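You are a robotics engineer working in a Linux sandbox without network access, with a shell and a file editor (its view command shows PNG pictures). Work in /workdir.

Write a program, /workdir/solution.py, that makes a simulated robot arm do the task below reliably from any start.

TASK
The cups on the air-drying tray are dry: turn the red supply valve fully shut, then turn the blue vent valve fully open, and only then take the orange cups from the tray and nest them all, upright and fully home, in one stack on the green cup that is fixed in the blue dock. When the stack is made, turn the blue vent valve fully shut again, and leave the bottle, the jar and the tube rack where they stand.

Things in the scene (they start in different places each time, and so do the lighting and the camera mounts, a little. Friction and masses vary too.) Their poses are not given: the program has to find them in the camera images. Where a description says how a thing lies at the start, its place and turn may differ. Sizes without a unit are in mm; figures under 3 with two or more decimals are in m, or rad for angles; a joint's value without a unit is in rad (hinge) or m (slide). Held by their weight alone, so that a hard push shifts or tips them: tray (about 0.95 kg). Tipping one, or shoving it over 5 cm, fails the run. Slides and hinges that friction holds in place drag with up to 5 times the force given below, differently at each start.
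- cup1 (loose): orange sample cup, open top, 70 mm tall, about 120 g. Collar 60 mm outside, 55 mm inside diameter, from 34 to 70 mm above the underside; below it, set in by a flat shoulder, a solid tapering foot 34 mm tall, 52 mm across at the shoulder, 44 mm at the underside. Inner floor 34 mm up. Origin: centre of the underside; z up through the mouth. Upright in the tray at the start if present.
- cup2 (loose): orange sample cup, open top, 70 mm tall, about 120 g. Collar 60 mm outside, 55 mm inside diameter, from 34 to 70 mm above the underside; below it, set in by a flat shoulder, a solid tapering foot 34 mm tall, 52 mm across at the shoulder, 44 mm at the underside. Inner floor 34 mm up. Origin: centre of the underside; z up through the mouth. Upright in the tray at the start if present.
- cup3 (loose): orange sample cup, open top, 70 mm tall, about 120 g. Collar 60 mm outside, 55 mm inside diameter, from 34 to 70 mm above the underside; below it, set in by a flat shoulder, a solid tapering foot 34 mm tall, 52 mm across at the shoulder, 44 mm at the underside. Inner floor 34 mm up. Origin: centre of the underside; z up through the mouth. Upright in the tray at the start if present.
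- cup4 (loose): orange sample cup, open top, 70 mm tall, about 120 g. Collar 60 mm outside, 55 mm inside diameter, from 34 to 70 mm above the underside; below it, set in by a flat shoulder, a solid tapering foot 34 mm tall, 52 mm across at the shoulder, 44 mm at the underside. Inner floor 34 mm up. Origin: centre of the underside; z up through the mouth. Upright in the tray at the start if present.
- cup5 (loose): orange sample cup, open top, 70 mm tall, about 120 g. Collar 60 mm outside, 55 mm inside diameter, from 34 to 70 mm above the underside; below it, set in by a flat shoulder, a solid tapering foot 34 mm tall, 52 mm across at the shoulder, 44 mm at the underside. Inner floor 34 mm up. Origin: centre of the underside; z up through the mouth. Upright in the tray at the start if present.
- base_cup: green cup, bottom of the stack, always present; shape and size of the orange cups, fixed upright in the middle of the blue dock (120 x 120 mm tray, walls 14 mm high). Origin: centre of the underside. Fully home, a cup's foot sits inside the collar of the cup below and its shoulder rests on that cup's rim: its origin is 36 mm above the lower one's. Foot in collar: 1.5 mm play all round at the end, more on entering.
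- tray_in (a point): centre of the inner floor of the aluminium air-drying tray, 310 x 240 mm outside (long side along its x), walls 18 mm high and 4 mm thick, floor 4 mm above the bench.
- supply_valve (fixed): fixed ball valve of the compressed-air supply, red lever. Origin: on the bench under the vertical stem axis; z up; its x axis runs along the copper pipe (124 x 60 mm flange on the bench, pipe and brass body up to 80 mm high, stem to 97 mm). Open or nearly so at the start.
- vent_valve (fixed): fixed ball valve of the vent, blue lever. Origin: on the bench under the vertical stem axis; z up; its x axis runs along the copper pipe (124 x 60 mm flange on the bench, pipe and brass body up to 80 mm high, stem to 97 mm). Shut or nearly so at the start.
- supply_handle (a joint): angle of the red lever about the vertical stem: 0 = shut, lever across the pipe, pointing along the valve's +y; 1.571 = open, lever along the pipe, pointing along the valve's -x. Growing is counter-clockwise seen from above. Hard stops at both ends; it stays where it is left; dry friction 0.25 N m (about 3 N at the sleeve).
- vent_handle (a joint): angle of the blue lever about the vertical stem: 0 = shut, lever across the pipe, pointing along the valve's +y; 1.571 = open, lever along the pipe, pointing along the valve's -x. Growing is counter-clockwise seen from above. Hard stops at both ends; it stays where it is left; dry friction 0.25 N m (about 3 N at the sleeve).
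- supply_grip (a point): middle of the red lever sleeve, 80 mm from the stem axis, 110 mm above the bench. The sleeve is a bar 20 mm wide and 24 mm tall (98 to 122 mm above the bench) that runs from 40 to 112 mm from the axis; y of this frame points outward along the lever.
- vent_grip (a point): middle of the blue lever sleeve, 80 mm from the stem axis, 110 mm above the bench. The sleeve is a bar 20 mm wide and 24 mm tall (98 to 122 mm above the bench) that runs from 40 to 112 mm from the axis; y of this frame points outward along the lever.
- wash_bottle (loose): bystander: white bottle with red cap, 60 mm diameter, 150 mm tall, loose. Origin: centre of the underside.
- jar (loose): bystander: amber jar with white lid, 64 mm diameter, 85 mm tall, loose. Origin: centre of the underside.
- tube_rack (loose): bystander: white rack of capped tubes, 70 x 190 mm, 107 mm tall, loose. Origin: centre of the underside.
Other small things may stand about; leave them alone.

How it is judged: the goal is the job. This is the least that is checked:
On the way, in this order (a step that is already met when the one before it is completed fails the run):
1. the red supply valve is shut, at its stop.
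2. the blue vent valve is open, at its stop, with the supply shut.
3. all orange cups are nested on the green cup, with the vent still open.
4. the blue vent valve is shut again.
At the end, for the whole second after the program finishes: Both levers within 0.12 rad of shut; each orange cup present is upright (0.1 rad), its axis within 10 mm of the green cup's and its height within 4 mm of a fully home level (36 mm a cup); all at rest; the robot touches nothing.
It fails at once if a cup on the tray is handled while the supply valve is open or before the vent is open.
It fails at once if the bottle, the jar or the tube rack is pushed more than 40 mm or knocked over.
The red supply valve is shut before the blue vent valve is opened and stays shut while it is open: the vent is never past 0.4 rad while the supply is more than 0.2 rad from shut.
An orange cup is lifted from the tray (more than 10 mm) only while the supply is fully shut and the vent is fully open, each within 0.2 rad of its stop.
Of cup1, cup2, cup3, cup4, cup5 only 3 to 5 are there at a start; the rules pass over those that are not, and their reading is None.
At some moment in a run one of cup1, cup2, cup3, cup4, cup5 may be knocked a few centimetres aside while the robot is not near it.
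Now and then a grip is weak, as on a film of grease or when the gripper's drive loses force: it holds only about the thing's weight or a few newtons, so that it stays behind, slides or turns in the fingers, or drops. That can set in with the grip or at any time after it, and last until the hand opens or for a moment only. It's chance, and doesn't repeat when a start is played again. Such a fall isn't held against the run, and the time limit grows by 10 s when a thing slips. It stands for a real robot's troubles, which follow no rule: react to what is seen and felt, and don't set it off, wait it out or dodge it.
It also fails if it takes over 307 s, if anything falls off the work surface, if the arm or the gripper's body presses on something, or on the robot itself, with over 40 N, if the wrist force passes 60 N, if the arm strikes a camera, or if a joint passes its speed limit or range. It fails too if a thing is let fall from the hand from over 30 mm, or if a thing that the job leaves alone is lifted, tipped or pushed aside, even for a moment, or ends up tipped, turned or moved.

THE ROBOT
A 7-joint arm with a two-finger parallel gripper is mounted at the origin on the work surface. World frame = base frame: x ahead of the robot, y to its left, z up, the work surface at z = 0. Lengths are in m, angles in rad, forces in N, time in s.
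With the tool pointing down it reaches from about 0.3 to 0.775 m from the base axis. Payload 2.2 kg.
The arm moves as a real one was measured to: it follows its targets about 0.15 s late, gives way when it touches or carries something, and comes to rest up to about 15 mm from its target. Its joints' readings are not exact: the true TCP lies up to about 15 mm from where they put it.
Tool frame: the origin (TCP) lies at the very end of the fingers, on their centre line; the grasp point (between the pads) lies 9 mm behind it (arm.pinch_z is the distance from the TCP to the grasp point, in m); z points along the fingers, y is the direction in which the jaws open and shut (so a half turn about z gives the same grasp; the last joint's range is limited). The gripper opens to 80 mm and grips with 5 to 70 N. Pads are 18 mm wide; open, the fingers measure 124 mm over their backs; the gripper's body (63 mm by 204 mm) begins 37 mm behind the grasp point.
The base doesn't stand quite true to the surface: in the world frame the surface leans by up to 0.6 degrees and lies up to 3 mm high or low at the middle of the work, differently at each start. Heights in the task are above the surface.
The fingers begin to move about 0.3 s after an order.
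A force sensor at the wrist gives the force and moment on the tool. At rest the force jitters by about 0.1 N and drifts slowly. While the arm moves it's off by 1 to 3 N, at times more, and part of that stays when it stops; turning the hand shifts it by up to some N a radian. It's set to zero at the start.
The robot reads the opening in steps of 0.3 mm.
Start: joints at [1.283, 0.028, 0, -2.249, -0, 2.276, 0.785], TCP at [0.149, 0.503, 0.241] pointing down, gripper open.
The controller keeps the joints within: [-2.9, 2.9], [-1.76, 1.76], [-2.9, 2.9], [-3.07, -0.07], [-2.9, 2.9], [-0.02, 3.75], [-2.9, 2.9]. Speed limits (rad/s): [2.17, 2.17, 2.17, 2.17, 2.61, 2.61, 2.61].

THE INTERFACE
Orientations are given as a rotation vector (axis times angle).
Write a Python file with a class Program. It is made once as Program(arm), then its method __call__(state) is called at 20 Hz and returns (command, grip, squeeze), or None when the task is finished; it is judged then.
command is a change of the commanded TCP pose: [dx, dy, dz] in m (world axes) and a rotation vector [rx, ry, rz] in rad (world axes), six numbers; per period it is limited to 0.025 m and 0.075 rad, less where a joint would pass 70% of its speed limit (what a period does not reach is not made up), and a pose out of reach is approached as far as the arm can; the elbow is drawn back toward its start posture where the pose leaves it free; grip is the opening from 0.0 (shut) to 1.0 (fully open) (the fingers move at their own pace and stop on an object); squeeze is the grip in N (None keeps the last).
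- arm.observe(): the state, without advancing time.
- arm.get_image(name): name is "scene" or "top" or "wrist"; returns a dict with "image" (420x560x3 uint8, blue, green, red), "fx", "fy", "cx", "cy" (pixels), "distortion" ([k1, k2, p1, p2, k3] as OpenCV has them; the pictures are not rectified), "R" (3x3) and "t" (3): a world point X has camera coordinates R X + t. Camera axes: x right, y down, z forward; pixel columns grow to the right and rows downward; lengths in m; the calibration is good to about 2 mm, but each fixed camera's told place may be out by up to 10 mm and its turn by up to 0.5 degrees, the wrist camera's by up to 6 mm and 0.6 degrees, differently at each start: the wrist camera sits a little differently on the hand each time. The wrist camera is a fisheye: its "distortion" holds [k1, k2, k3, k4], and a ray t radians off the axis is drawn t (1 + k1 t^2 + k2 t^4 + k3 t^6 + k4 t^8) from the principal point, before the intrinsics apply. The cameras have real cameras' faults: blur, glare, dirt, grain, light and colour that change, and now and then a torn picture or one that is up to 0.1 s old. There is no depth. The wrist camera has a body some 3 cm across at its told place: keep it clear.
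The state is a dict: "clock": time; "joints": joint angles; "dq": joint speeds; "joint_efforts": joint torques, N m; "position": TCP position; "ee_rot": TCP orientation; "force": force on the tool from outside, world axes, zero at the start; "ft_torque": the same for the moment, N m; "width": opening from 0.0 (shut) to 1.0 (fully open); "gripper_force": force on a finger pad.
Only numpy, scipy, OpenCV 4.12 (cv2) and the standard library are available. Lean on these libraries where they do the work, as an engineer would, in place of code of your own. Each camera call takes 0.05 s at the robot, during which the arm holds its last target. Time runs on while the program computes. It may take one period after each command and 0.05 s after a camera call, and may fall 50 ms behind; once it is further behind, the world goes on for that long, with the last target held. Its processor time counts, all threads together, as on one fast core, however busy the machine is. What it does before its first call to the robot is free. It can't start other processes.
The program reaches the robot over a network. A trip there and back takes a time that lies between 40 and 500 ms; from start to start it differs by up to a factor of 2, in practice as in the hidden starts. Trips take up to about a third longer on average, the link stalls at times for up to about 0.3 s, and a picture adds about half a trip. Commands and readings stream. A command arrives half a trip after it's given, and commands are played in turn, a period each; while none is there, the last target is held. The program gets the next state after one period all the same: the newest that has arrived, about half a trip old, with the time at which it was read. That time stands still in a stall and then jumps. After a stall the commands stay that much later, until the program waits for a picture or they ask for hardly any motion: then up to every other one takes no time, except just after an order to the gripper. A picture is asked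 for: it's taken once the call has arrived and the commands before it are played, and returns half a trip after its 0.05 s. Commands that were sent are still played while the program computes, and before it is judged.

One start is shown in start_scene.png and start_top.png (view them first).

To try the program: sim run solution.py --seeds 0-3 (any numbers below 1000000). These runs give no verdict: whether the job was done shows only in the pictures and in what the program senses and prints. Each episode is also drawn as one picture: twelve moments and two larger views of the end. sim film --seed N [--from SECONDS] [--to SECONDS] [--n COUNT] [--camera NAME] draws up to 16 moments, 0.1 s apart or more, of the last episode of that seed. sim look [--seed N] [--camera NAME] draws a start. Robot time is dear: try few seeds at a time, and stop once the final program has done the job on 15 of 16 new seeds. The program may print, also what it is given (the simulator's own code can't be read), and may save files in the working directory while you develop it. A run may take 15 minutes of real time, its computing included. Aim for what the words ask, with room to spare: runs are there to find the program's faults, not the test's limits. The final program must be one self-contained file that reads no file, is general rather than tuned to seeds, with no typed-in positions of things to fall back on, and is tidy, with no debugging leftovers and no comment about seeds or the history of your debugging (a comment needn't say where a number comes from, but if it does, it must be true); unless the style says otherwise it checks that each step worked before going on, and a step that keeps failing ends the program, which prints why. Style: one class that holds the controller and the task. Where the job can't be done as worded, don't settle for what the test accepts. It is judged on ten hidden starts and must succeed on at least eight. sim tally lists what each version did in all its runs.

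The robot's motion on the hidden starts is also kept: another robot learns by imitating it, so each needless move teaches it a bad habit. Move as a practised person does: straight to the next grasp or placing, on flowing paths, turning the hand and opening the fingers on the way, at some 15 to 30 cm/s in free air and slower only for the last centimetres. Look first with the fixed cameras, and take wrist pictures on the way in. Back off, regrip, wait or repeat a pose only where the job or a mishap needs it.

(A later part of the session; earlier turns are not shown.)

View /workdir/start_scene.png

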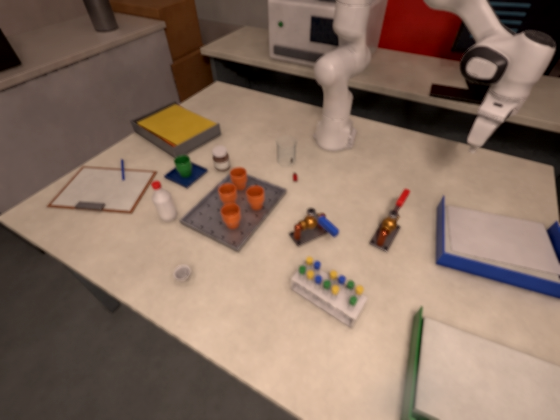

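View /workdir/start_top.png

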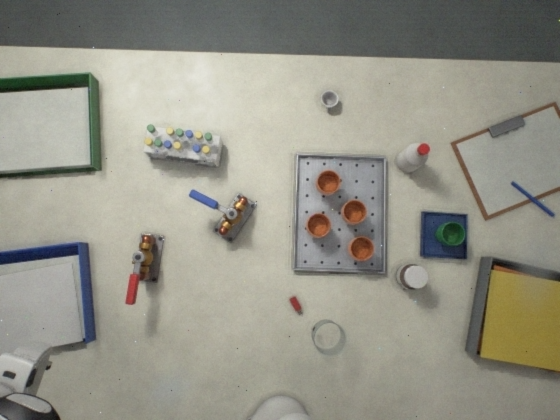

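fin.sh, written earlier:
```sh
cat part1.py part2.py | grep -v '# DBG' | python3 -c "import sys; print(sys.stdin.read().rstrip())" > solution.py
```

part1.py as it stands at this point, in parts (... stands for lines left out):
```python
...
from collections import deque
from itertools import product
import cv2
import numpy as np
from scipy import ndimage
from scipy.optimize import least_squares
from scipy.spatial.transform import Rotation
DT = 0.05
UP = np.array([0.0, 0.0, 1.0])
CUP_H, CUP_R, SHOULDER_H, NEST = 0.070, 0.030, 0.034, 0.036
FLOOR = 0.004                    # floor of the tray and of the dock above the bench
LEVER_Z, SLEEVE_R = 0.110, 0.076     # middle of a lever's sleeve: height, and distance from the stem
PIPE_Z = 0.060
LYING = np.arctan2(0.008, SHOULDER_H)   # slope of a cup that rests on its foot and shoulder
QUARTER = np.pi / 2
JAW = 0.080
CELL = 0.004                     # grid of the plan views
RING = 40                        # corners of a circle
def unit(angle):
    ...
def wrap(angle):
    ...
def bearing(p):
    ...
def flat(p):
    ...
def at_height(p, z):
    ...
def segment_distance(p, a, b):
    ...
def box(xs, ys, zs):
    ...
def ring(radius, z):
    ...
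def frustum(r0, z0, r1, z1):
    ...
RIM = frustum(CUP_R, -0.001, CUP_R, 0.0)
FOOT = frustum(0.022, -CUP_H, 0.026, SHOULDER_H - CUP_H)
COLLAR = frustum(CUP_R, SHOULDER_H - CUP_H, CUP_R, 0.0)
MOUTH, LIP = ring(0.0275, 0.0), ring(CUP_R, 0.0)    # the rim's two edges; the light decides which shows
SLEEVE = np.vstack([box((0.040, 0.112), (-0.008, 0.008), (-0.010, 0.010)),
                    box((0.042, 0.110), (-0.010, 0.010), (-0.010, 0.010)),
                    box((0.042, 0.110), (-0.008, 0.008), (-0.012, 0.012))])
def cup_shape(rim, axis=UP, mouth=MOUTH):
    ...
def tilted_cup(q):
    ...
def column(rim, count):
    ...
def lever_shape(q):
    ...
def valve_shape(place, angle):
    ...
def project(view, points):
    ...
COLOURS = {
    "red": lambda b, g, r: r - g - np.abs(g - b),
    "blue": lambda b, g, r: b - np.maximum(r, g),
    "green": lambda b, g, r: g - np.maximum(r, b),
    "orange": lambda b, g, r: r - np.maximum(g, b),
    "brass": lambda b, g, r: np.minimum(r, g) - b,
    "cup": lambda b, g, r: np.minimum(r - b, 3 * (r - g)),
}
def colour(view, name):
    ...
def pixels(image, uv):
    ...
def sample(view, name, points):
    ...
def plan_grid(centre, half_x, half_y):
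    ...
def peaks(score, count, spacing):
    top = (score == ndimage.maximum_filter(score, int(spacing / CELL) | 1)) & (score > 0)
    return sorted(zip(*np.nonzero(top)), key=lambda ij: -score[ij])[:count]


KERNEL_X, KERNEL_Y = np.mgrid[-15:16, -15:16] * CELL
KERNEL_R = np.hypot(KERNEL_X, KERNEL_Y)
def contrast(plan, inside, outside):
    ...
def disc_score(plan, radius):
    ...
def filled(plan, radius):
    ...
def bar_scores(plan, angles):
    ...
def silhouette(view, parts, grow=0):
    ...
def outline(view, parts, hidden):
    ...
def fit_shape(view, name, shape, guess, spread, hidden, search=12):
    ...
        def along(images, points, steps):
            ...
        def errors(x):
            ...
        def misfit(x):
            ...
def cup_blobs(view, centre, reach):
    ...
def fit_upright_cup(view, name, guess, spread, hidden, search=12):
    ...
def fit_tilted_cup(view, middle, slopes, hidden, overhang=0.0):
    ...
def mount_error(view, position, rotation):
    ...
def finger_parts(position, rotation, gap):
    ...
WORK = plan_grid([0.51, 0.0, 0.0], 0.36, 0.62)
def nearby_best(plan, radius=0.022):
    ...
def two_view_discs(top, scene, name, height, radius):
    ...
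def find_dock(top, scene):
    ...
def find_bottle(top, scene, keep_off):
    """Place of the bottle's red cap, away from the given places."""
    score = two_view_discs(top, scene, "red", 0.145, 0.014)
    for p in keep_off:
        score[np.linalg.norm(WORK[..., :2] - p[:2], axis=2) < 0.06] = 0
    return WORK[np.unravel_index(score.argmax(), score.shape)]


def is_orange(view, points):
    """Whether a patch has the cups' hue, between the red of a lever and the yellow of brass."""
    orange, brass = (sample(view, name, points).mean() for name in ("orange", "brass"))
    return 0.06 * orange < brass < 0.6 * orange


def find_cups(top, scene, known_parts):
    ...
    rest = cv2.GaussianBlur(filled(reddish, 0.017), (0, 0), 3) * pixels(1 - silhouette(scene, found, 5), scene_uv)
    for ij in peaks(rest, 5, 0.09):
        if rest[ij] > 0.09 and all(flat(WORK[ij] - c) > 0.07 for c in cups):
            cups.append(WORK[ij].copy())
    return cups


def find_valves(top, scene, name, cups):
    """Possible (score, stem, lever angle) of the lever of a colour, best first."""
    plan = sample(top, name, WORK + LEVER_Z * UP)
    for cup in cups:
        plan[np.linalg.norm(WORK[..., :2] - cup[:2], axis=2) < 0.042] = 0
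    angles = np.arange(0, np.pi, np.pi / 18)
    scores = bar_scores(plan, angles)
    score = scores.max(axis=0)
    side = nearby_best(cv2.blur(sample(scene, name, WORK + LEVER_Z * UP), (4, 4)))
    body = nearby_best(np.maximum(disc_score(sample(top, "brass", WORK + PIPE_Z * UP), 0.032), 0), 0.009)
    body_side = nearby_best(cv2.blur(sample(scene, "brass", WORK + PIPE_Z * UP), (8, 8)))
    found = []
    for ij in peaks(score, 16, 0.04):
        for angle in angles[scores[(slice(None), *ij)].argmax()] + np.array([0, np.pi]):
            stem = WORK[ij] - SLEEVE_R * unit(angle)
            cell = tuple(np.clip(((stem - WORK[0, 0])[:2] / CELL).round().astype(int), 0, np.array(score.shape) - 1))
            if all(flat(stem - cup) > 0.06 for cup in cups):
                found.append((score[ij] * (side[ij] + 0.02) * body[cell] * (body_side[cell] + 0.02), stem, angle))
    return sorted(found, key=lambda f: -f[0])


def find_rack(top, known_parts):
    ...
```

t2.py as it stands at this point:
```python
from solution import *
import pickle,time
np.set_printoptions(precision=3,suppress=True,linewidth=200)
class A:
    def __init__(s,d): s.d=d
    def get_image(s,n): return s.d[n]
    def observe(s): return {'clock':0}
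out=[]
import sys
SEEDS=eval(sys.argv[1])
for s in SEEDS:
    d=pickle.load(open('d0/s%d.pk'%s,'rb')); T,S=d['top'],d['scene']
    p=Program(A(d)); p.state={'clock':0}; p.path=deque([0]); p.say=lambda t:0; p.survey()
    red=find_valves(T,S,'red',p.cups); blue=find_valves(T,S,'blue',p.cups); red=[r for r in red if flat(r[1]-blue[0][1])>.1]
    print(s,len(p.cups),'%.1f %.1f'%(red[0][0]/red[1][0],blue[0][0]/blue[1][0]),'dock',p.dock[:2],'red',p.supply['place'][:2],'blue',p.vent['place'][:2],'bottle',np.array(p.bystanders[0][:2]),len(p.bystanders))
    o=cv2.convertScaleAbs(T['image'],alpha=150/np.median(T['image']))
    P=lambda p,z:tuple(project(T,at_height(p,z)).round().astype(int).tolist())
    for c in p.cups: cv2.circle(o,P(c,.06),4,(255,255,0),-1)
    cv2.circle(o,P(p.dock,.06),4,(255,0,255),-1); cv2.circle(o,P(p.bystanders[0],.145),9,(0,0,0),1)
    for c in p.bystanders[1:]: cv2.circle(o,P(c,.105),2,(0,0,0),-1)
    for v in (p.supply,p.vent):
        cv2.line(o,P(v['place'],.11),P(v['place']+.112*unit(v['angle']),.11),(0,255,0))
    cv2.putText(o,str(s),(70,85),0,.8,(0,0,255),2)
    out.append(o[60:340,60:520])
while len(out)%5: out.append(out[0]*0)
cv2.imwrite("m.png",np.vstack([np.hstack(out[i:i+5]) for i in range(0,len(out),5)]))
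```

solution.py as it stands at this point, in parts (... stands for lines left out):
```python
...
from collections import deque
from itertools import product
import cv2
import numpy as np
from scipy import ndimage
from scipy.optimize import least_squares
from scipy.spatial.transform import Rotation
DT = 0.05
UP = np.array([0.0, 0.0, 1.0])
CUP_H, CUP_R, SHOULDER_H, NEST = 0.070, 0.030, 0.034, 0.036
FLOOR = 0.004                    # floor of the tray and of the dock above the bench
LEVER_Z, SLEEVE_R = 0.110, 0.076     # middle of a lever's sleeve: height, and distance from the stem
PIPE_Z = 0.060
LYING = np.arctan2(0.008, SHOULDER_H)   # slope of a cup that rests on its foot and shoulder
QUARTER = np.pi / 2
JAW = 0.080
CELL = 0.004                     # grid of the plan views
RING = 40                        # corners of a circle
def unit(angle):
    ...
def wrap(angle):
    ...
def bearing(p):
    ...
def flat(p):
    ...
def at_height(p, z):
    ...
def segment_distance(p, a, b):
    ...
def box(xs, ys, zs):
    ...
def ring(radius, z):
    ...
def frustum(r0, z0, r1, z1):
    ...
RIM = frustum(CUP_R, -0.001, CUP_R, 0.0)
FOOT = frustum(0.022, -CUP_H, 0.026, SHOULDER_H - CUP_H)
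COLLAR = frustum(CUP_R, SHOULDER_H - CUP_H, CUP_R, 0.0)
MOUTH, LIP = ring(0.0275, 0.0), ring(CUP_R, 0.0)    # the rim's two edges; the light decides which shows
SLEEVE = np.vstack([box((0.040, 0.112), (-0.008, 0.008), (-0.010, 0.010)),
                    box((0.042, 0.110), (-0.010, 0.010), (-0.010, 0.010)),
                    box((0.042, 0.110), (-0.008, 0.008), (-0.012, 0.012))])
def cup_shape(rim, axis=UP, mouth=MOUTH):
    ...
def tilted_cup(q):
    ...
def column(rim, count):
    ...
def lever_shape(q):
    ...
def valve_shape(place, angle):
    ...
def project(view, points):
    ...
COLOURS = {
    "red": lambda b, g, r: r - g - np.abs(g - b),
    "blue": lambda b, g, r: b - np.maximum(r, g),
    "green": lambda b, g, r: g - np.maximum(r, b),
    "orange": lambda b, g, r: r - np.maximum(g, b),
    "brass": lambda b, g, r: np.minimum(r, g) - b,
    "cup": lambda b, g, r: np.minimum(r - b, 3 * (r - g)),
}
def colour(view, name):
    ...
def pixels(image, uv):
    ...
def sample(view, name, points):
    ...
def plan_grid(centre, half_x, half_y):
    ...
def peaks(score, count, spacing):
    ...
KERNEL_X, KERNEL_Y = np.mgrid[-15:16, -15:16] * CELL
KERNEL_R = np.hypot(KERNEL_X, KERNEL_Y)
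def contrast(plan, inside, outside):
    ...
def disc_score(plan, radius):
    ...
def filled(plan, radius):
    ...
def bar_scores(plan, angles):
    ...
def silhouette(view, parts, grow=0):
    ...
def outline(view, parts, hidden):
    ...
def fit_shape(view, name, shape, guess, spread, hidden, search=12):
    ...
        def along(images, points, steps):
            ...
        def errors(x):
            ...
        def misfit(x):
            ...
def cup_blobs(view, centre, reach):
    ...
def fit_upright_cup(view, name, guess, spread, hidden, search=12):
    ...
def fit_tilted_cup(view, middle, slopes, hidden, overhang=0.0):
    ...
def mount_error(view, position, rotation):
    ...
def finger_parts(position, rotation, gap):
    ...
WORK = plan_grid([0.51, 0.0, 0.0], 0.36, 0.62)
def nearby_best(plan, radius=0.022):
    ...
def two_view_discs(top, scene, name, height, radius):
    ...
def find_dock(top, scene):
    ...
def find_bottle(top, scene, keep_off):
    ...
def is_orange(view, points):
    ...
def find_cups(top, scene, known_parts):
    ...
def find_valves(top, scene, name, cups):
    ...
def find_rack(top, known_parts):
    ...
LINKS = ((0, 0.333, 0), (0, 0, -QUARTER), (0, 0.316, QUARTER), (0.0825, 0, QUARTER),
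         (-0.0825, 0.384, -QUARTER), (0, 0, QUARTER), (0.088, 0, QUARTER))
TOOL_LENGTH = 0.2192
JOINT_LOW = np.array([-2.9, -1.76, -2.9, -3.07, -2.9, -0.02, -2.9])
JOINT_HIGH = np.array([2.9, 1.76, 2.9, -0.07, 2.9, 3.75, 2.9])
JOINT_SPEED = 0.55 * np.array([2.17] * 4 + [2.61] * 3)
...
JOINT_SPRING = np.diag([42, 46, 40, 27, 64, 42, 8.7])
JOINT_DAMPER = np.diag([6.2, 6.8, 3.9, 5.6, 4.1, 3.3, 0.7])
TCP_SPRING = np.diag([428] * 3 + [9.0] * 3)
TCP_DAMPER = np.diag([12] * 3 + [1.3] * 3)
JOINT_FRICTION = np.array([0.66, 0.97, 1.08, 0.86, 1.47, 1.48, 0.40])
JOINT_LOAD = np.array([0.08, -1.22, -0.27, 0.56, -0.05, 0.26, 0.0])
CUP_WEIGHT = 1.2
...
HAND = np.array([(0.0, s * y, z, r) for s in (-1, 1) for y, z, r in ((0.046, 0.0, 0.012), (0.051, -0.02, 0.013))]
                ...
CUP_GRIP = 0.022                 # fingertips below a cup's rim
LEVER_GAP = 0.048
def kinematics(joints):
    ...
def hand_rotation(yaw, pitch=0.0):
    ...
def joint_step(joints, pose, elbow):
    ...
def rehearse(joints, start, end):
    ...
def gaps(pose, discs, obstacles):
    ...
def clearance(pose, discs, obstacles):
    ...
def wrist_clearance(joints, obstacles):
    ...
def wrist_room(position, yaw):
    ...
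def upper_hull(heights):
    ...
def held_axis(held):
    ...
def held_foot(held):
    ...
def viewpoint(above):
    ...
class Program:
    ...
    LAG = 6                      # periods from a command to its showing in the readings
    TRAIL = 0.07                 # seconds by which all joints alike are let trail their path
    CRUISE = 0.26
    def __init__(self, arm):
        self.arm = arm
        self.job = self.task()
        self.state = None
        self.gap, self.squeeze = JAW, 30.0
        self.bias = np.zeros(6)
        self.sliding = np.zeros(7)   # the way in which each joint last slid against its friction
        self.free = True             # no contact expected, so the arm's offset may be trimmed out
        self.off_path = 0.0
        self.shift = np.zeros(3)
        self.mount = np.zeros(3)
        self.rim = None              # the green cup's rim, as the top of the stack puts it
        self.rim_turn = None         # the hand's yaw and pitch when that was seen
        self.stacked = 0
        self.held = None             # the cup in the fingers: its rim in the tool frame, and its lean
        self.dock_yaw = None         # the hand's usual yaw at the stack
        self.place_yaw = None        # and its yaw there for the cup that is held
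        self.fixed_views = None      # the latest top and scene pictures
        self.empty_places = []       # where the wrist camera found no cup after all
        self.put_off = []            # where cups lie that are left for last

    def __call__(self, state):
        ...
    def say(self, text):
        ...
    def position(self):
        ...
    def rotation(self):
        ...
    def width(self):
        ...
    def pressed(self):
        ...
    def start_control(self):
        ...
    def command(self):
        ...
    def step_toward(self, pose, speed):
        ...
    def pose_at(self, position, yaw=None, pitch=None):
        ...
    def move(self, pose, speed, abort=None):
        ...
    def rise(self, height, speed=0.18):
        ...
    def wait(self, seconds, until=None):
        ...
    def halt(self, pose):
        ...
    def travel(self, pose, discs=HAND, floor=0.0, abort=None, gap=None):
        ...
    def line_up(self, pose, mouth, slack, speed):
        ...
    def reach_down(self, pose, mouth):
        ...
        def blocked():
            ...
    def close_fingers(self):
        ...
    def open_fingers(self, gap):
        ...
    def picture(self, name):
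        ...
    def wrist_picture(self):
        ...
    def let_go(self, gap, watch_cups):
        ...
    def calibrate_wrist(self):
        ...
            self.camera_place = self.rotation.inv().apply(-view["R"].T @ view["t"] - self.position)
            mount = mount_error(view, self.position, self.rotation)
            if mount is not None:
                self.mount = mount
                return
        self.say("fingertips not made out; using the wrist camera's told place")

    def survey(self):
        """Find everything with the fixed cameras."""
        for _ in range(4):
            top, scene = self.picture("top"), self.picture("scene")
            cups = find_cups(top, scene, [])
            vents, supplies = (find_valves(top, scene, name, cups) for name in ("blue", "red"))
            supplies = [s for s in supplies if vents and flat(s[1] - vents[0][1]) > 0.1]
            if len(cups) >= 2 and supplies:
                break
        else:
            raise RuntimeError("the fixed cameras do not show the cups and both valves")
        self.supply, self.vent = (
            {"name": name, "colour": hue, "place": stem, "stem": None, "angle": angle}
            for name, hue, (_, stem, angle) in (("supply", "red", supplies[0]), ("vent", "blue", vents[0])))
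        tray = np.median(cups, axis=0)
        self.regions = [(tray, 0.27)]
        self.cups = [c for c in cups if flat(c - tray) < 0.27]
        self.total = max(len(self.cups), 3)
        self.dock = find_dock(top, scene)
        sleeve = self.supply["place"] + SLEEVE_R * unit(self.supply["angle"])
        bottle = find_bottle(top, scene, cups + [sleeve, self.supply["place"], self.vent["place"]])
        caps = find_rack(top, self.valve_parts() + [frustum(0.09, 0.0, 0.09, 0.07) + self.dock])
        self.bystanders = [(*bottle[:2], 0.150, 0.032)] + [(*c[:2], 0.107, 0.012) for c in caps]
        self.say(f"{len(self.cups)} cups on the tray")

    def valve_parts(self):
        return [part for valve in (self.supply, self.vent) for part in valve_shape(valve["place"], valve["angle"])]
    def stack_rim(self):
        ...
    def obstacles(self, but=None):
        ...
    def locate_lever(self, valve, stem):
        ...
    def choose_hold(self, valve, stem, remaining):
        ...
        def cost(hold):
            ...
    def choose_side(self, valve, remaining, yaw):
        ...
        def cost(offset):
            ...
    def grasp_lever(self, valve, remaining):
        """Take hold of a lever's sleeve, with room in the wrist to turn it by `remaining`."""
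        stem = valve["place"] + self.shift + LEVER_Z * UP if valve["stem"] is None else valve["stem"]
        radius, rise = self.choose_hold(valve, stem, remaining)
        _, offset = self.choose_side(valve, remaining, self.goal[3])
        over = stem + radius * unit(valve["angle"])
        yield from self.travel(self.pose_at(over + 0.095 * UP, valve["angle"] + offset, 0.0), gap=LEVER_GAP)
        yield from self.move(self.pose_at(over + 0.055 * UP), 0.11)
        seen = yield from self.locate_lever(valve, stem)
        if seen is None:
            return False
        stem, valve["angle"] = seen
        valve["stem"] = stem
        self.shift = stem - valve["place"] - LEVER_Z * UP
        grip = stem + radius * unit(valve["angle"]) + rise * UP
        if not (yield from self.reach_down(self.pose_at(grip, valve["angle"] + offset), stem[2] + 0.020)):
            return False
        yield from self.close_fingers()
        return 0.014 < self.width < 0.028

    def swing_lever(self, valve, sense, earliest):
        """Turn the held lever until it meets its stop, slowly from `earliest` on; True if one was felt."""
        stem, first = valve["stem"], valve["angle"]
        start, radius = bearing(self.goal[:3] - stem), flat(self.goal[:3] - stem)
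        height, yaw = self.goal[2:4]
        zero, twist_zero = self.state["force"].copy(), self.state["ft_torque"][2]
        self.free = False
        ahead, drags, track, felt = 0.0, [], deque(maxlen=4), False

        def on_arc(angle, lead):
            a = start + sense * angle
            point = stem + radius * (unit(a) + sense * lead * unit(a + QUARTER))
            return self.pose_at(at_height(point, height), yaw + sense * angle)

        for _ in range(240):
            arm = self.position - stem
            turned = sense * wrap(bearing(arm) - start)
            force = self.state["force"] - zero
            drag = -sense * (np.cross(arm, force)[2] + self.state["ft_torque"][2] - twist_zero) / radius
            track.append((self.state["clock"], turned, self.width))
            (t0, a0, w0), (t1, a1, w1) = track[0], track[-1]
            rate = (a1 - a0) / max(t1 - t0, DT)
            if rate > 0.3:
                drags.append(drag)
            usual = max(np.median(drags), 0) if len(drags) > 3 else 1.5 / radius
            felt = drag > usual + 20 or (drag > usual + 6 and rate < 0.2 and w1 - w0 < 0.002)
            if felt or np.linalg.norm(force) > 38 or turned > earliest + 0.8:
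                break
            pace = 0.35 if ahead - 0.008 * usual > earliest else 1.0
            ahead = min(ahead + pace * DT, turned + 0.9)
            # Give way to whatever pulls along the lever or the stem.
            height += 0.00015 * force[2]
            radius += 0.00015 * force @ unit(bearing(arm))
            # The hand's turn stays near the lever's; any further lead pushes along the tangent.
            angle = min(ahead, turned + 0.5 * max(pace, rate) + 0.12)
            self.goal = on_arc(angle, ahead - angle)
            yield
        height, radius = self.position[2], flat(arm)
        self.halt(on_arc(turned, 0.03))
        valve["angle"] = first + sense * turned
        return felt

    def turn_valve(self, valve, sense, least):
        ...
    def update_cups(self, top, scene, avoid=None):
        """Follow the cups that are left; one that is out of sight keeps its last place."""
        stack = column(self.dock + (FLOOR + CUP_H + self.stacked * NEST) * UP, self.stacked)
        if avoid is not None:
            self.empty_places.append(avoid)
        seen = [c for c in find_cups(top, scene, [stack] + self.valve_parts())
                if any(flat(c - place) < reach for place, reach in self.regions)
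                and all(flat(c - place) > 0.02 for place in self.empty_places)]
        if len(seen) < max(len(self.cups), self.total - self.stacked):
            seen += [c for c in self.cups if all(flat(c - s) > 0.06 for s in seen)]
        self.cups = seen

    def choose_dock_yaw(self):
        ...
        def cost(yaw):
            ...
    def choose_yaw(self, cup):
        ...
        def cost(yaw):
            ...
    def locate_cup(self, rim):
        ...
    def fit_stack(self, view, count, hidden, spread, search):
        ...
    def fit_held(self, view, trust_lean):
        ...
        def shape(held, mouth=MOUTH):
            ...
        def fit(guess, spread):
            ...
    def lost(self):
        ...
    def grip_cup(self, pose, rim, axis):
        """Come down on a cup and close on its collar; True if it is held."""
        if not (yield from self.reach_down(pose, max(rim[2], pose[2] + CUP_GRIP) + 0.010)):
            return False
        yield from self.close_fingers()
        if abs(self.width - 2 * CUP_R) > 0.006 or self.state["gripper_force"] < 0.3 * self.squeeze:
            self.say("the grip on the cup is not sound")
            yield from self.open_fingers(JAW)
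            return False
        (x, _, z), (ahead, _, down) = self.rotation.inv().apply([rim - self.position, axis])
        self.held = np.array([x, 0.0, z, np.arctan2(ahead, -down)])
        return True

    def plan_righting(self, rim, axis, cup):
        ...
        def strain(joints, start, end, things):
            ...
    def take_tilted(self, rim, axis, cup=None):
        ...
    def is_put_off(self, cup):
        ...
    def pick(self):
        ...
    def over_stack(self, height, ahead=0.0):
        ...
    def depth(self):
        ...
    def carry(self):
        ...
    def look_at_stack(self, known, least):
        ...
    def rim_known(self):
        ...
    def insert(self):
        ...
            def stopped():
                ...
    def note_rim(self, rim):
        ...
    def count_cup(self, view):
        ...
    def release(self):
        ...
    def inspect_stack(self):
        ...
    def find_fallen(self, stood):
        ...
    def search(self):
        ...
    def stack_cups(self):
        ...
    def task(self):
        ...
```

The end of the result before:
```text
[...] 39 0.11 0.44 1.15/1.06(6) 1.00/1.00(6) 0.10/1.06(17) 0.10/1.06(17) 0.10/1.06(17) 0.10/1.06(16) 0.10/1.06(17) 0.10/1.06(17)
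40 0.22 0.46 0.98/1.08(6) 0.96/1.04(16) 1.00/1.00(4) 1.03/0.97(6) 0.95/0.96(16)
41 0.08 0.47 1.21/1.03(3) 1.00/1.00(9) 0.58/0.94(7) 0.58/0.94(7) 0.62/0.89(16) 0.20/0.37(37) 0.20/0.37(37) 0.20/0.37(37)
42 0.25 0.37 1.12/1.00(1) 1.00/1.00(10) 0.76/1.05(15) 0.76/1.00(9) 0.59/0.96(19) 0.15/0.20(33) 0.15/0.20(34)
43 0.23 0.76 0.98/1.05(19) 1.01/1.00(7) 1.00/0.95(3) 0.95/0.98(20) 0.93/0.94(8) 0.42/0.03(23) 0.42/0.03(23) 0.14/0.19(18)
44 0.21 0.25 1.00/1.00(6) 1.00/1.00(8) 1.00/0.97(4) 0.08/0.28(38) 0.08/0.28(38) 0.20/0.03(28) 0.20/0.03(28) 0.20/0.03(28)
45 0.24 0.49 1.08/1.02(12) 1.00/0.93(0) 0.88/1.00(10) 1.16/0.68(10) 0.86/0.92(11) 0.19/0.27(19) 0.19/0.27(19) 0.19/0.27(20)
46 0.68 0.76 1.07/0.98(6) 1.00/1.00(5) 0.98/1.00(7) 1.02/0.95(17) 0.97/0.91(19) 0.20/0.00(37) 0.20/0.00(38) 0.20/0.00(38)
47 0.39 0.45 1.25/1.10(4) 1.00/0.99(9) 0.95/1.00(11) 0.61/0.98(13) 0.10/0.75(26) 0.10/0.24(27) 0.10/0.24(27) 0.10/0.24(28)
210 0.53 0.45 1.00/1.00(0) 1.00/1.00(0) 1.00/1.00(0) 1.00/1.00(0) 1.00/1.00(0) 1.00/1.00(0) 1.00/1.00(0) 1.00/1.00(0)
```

```bash
cd /workdir && python3 - <<'P'
s=open('part1.py').read()
def rep(a,b):
    global s
    assert s.count(a)==1,(s.count(a),a)
    s=s.replace(a,b)
rep('''    top = (score == ndimage.maximum_filter(score, int(spacing / CELL) | 1)) & (score > 0)
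    return sorted(zip(*np.nonzero(top)), key=lambda ij: -score[ij])[:count]
''','''    """Cells of the highest local maxima of a plan view, best first."""
    top = (score == ndimage.maximum_filter(score, int(spacing / CELL) | 1)) & (score > 0)
    cells = []
    for ij in sorted(zip(*np.nonzero(top)), key=lambda ij: -score[ij]):
        if len(cells) < count and all(flat(np.subtract(ij, cell)) > spacing / CELL / 2 for cell in cells):
            cells.append(ij)
    return cells
''')
a=s.index("def is_orange"); b=s.index("def find_valves")
s=s[:a]+'''def cup_signs(top, scene, known_parts):
    """Outside the outlines of the given parts: the cells where something round and orange shows from
    above, how strongly it does, and for every place how strongly the side view shows a cup."""
    middle = WORK + (FLOOR + 0.055) * UP
    above, aside = (pixels(colour(view, "orange") * (1 - silhouette(view, known_parts, 3)), project(view, middle))
                    for view in (top, scene))
    score = disc_score(above, 0.028)
    solid = np.minimum(score, 1.3 * nearby_best(filled(above, 0.019), 0.006))
    return peaks(score, 25, 0.06), solid, filled(aside, 0.017)


def usual_cup_signs(top, scene):
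    """How strongly the three clearest cups show, from above and from the side."""
    cells, solid, side = cup_signs(top, scene, [])
    side = nearby_best(side, 0.026)
    signs = sorted(((solid[ij], side[ij]) for ij in cells), key=lambda s: -s[0] * (s[1] + 0.05))
    return np.maximum(np.median(signs[:3], axis=0), [0.08, 0.2])


def find_cups(top, scene, usual, known_parts, least=0.8):
    """Places on the bench of the orange cups.  A cup counts 1 for each view that shows it as usual,
    and must come to `least`."""
    cells, solid, side = cup_signs(top, scene, known_parts)
    solid, side = solid / usual[0], side / usual[1]
    both = solid + np.minimum(nearby_best(side, 0.026), 1.0)
    cups = []
    for ij in sorted(cells, key=lambda ij: -solid[ij]):
        if solid[ij] > 0.25 and both[ij] > least and all(flat(WORK[ij] - c) > 0.05 for c in cups):
            cups.append(WORK[ij].copy())
    # Glare or the arm may hide a cup from above; it is then what is left over in the side view.
    found = [part for cup in cups for part in cup_shape(cup + (FLOOR + CUP_H) * UP)]
    left = pixels(1 - silhouette(scene, found, 5), project(scene, WORK + (FLOOR + 0.055) * UP))
    rest = cv2.GaussianBlur(side, (0, 0), 3) * left
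    for ij in peaks(rest, 5, 0.09):
        if 2 * rest[ij] > least and all(flat(WORK[ij] - c) > 0.07 for c in cups):
            cups.append(WORK[ij].copy())
    return cups


'''+s[b:]
open('part1.py','w').write(s)
s=open('part2.py').read()
a=s.index("    def survey(self)"); b=s.index("        self.dock = find_dock")
s=s[:a]+'''    def survey(self):
        """Find everything with the fixed cameras."""
        for _ in range(4):
            top, scene = self.picture("top"), self.picture("scene")
            self.usual_signs = usual_cup_signs(top, scene)
            cups = find_cups(top, scene, self.usual_signs, [], least=1.4)
            pairs = product(find_valves(top, scene, "red", cups), find_valves(top, scene, "blue", cups))
            pairs = [(red, blue) for red, blue in pairs if flat(red[1] - blue[1]) > 0.09]
            if len(cups) >= 2 and pairs:
                break
        else:
            raise RuntimeError("the fixed cameras do not show the cups and both valves")
        red, blue = max(pairs, key=lambda pair: pair[0][0] * pair[1][0])
        self.supply, self.vent = (
            {"name": name, "colour": hue, "place": stem, "stem": None, "angle": angle}
            for name, hue, (_, stem, angle) in (("supply", "red", red), ("vent", "blue", blue)))
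        tray = np.median(cups, axis=0)
        self.regions = [(tray, 0.3)]
        cups = find_cups(top, scene, self.usual_signs, self.valve_parts())
        self.cups = [c for c in cups if flat(c - tray) < 0.3]
        self.total = int(np.clip(len(self.cups), 3, 5))
'''+s[b:]
rep("find_cups(top, scene, [stack] + self.valve_parts())","find_cups(top, scene, self.usual_signs, [stack] + self.valve_parts())")
# lever swing: load is measured against the free hand, and the grip's jolt is not a stop
rep('''        yield from self.close_fingers()
        return 0.014 < self.width < 0.028
''','''        self.unloaded = self.state["force"].copy(), self.state["ft_torque"][2]
        yield from self.close_fingers()
        return 0.014 < self.width < 0.028
''')
rep('''        zero, twist_zero = self.state["force"].copy(), self.state["ft_torque"][2]
''','''        zero, twist_zero = self.unloaded
''')
rep("        for _ in range(240):\n            arm =","        for period in range(240):\n            arm =")
rep('''            felt = drag > usual + 20 or (drag > usual + 6 and rate < 0.2 and w1 - w0 < 0.002)
''','''            # Until the first commands show, any force is the jolt of the grip.
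            felt = period > self.LAG and (drag > usual + 20 or (drag > usual + 6 and rate < 0.2 and w1 - w0 < 0.002))
''')
rep('''        self.fixed_views = None ''','''        self.unloaded = None         # wrist force and twist just before a lever is gripped
        self.fixed_views = None ''')
open('part2.py','w').write(s)
P
bash fin.sh; python3 - <<'P'
s=open('t2.py').read()
a=s.index("    red=find_valves"); b=s.index("    o=cv2.conv")
s=s[:a]+'''    c0=find_cups(T,S,p.usual_signs,[],1.4)
    pr=sorted([r[0]*b[0] for r in find_valves(T,S,'red',c0) for b in find_valves(T,S,'blue',c0) if flat(r[1]-b[1])>.09])
    n=[len([c for c in find_cups(T,S,p.usual_signs,p.valve_parts(),l) if flat(c-p.regions[0][0])<.3]) for l in(.5,.65,.8,.95)]
    print(s,len(c0),n,'%.1f'%(pr[-1]/pr[-2]),end=' | ')
'''+s[b:]
s=s.replace("%5: out","%7: out").replace("i+5]","i+7]").replace("len(out),5)","len(out),7)").replace("o[60:340,60:520]","o[70:330,70:470]").replace("(70,85)","(75,95)")
open('t2.py','w').write(s)
P
python3 t2.py "[210]+list(range(48))"
```

View /workdir/m.png

```text
210 5 [5, 5, 5, 5] 35.7 | 0 3 [3, 3, 3, 3] 30.2 | 1 4 [4, 4, 4, 4] 16.8 | 2 4 [4, 4, 4, 4] 29.4 | 3 4 [4, 4, 4, 4] 69.1 | 4 5 [5, 5, 5, 5] 120.2 | 5 3 [3, 3, 3, 3] 39.3 | 6 5 [5, 5, 5, 5] 18.9 | 7 3 [3, 3, 3, 3] 119.2 | 8 3 [4, 4, 4, 4] 73.6 | 9 4 [4, 4, 4, 4] 8.3 | 10 4 [4, 4, 4, 4] 14.4 | 11 3 [3, 3, 3, 3] 21.0 | 12 5 [5, 5, 5, 5] 41.6 | 13 4 [4, 4, 4, 4] 23.3 | 14 5 [5, 5, 5, 5] 106.8 | 15 3 [3, 3, 3, 3] 188.8 | 16 4 [4, 4, 4, 4] 43.4 | 17 5 [5, 5, 5, 5] 45.1 | 18 3 [4, 4, 4, 4] 31.2 | 19 4 [4, 4, 4, 4] 287.0 | 
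Traceback (most recent call last):
  File "/workdir/t2.py", line 13, in <module>
    p=Program(A(d)); p.state={'clock':0}; p.path=deque([0]); p.say=lambda t:0; p.survey()
                                                                               ~~~~~~~~^^
  File "/workdir/solution.py", line 826, in survey
    raise RuntimeError("the fixed cameras do not show the cups and both valves")
RuntimeError: the fixed cameras do not show the cups and both valves
```

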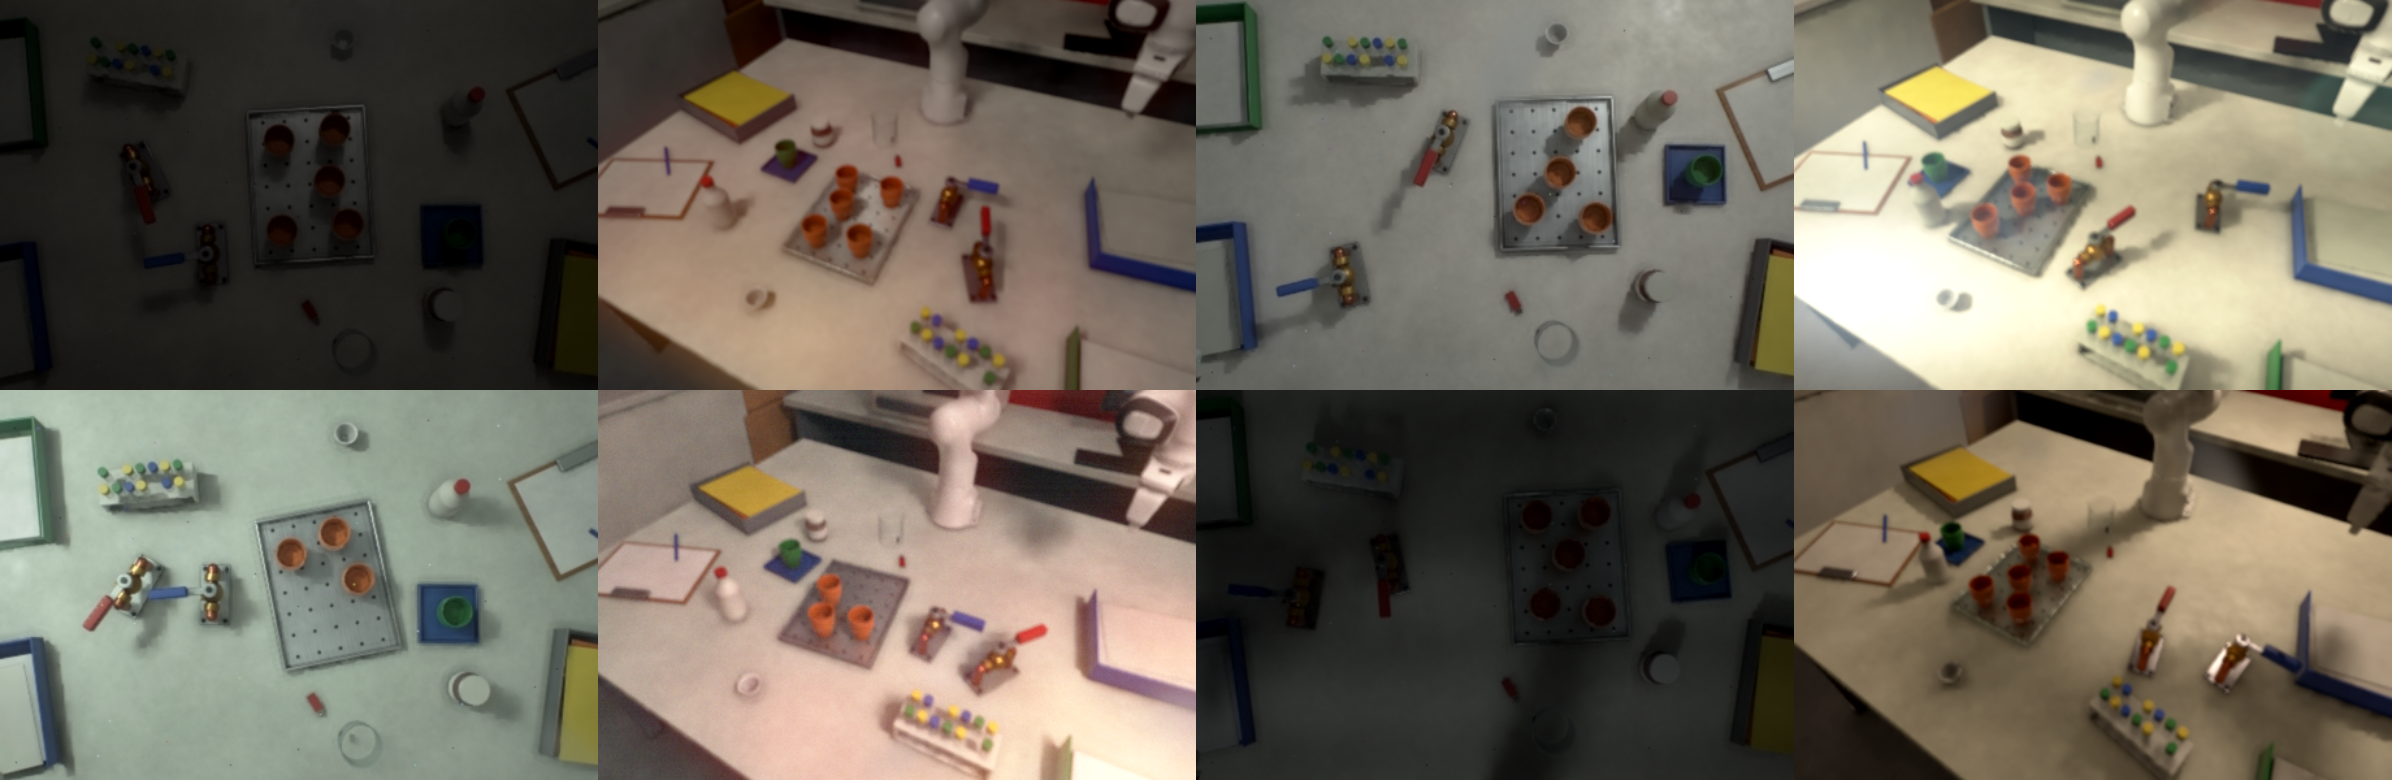

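```bash
cd /workdir && python3 - <<'P'
s=open('part2.py').read()
def rep(a,b):
    global s
    assert s.count(a)==1,(s.count(a),a)
    s=s.replace(a,b)
rep('''        for _ in range(4):
            top, scene = self.picture("top"), self.picture("scene")''','''        for least in (1.4, 1.3, 1.1, 0.8):
            top, scene = self.picture("top"), self.picture("scene")''')
rep("[], least=1.4)","[], least)")
open('part2.py','w').write(s)
P
bash fin.sh; python3 t2.py "[210]+list(range(48))"
```

View /workdir/m.png

```text
210 5 [5, 5, 5, 5] 35.7 | 0 3 [3, 3, 3, 3] 30.2 | 1 4 [4, 4, 4, 4] 16.8 | 2 4 [4, 4, 4, 4] 29.4 | 3 4 [4, 4, 4, 4] 69.1 | 4 5 [5, 5, 5, 5] 120.2 | 5 3 [3, 3, 3, 3] 39.3 | 6 5 [5, 5, 5, 5] 18.9 | 7 3 [3, 3, 3, 3] 119.2 | 8 3 [4, 4, 4, 4] 73.6 | 9 4 [4, 4, 4, 4] 8.3 | 10 4 [4, 4, 4, 4] 14.4 | 11 3 [3, 3, 3, 3] 21.0 | 12 5 [5, 5, 5, 5] 41.6 | 13 4 [4, 4, 4, 4] 23.3 | 14 5 [5, 5, 5, 5] 106.8 | 15 3 [3, 3, 3, 3] 188.8 | 16 4 [4, 4, 4, 4] 43.4 | 17 5 [5, 5, 5, 5] 45.1 | 18 3 [4, 4, 4, 4] 31.2 | 19 4 [4, 4, 4, 4] 287.0 | 20 1 [3, 3, 3, 3] 66.5 | 21 4 [4, 4, 4, 4] 46.8 | 22 3 [3, 3, 3, 3] 24.8 | 23 3 [4, 4, 4, 3] 129.3 | 24 5 [5, 5, 5, 5] 103.0 | 25 4 [4, 4, 4, 4] 186.6 | 26 4 [4, 4, 4, 4] 48.4 | 27 3 [3, 3, 3, 3] 97.1 | 28 5 [5, 5, 5, 5] 124.9 | 29 3 [3, 3, 3, 3] 31.4 | 30 4 [4, 4, 4, 4] 45.4 | 31 4 [4, 4, 4, 4] 8.3 | 32 5 [5, 5, 5, 5] 62.9 | 33 4 [4, 4, 4, 4] 117.1 | 34 3 [3, 3, 3, 3] 131.0 | 35 4 [4, 4, 4, 4] 103.7 | 36 2 [3, 3, 3, 3] 29.4 | 37 4 [4, 4, 4, 4] 31.7 | 38 3 [4, 4, 4, 4] 61.6 | 39 2 [3, 3, 3, 2] 318.6 | 40 5 [5, 5, 5, 5] 15.5 | 41 2 [4, 4, 4, 4] 28.1 | 42 5 [5, 5, 5, 5] 75.6 | 43 5 [5, 5, 5, 5] 4.7 | 44 3 [3, 3, 3, 3] 34.6 | 45 5 [5, 5, 5, 5] 51.0 | 46 5 [5, 5, 5, 5] 47.0 | 47 4 [4, 4, 4, 4] 184.4 |
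```

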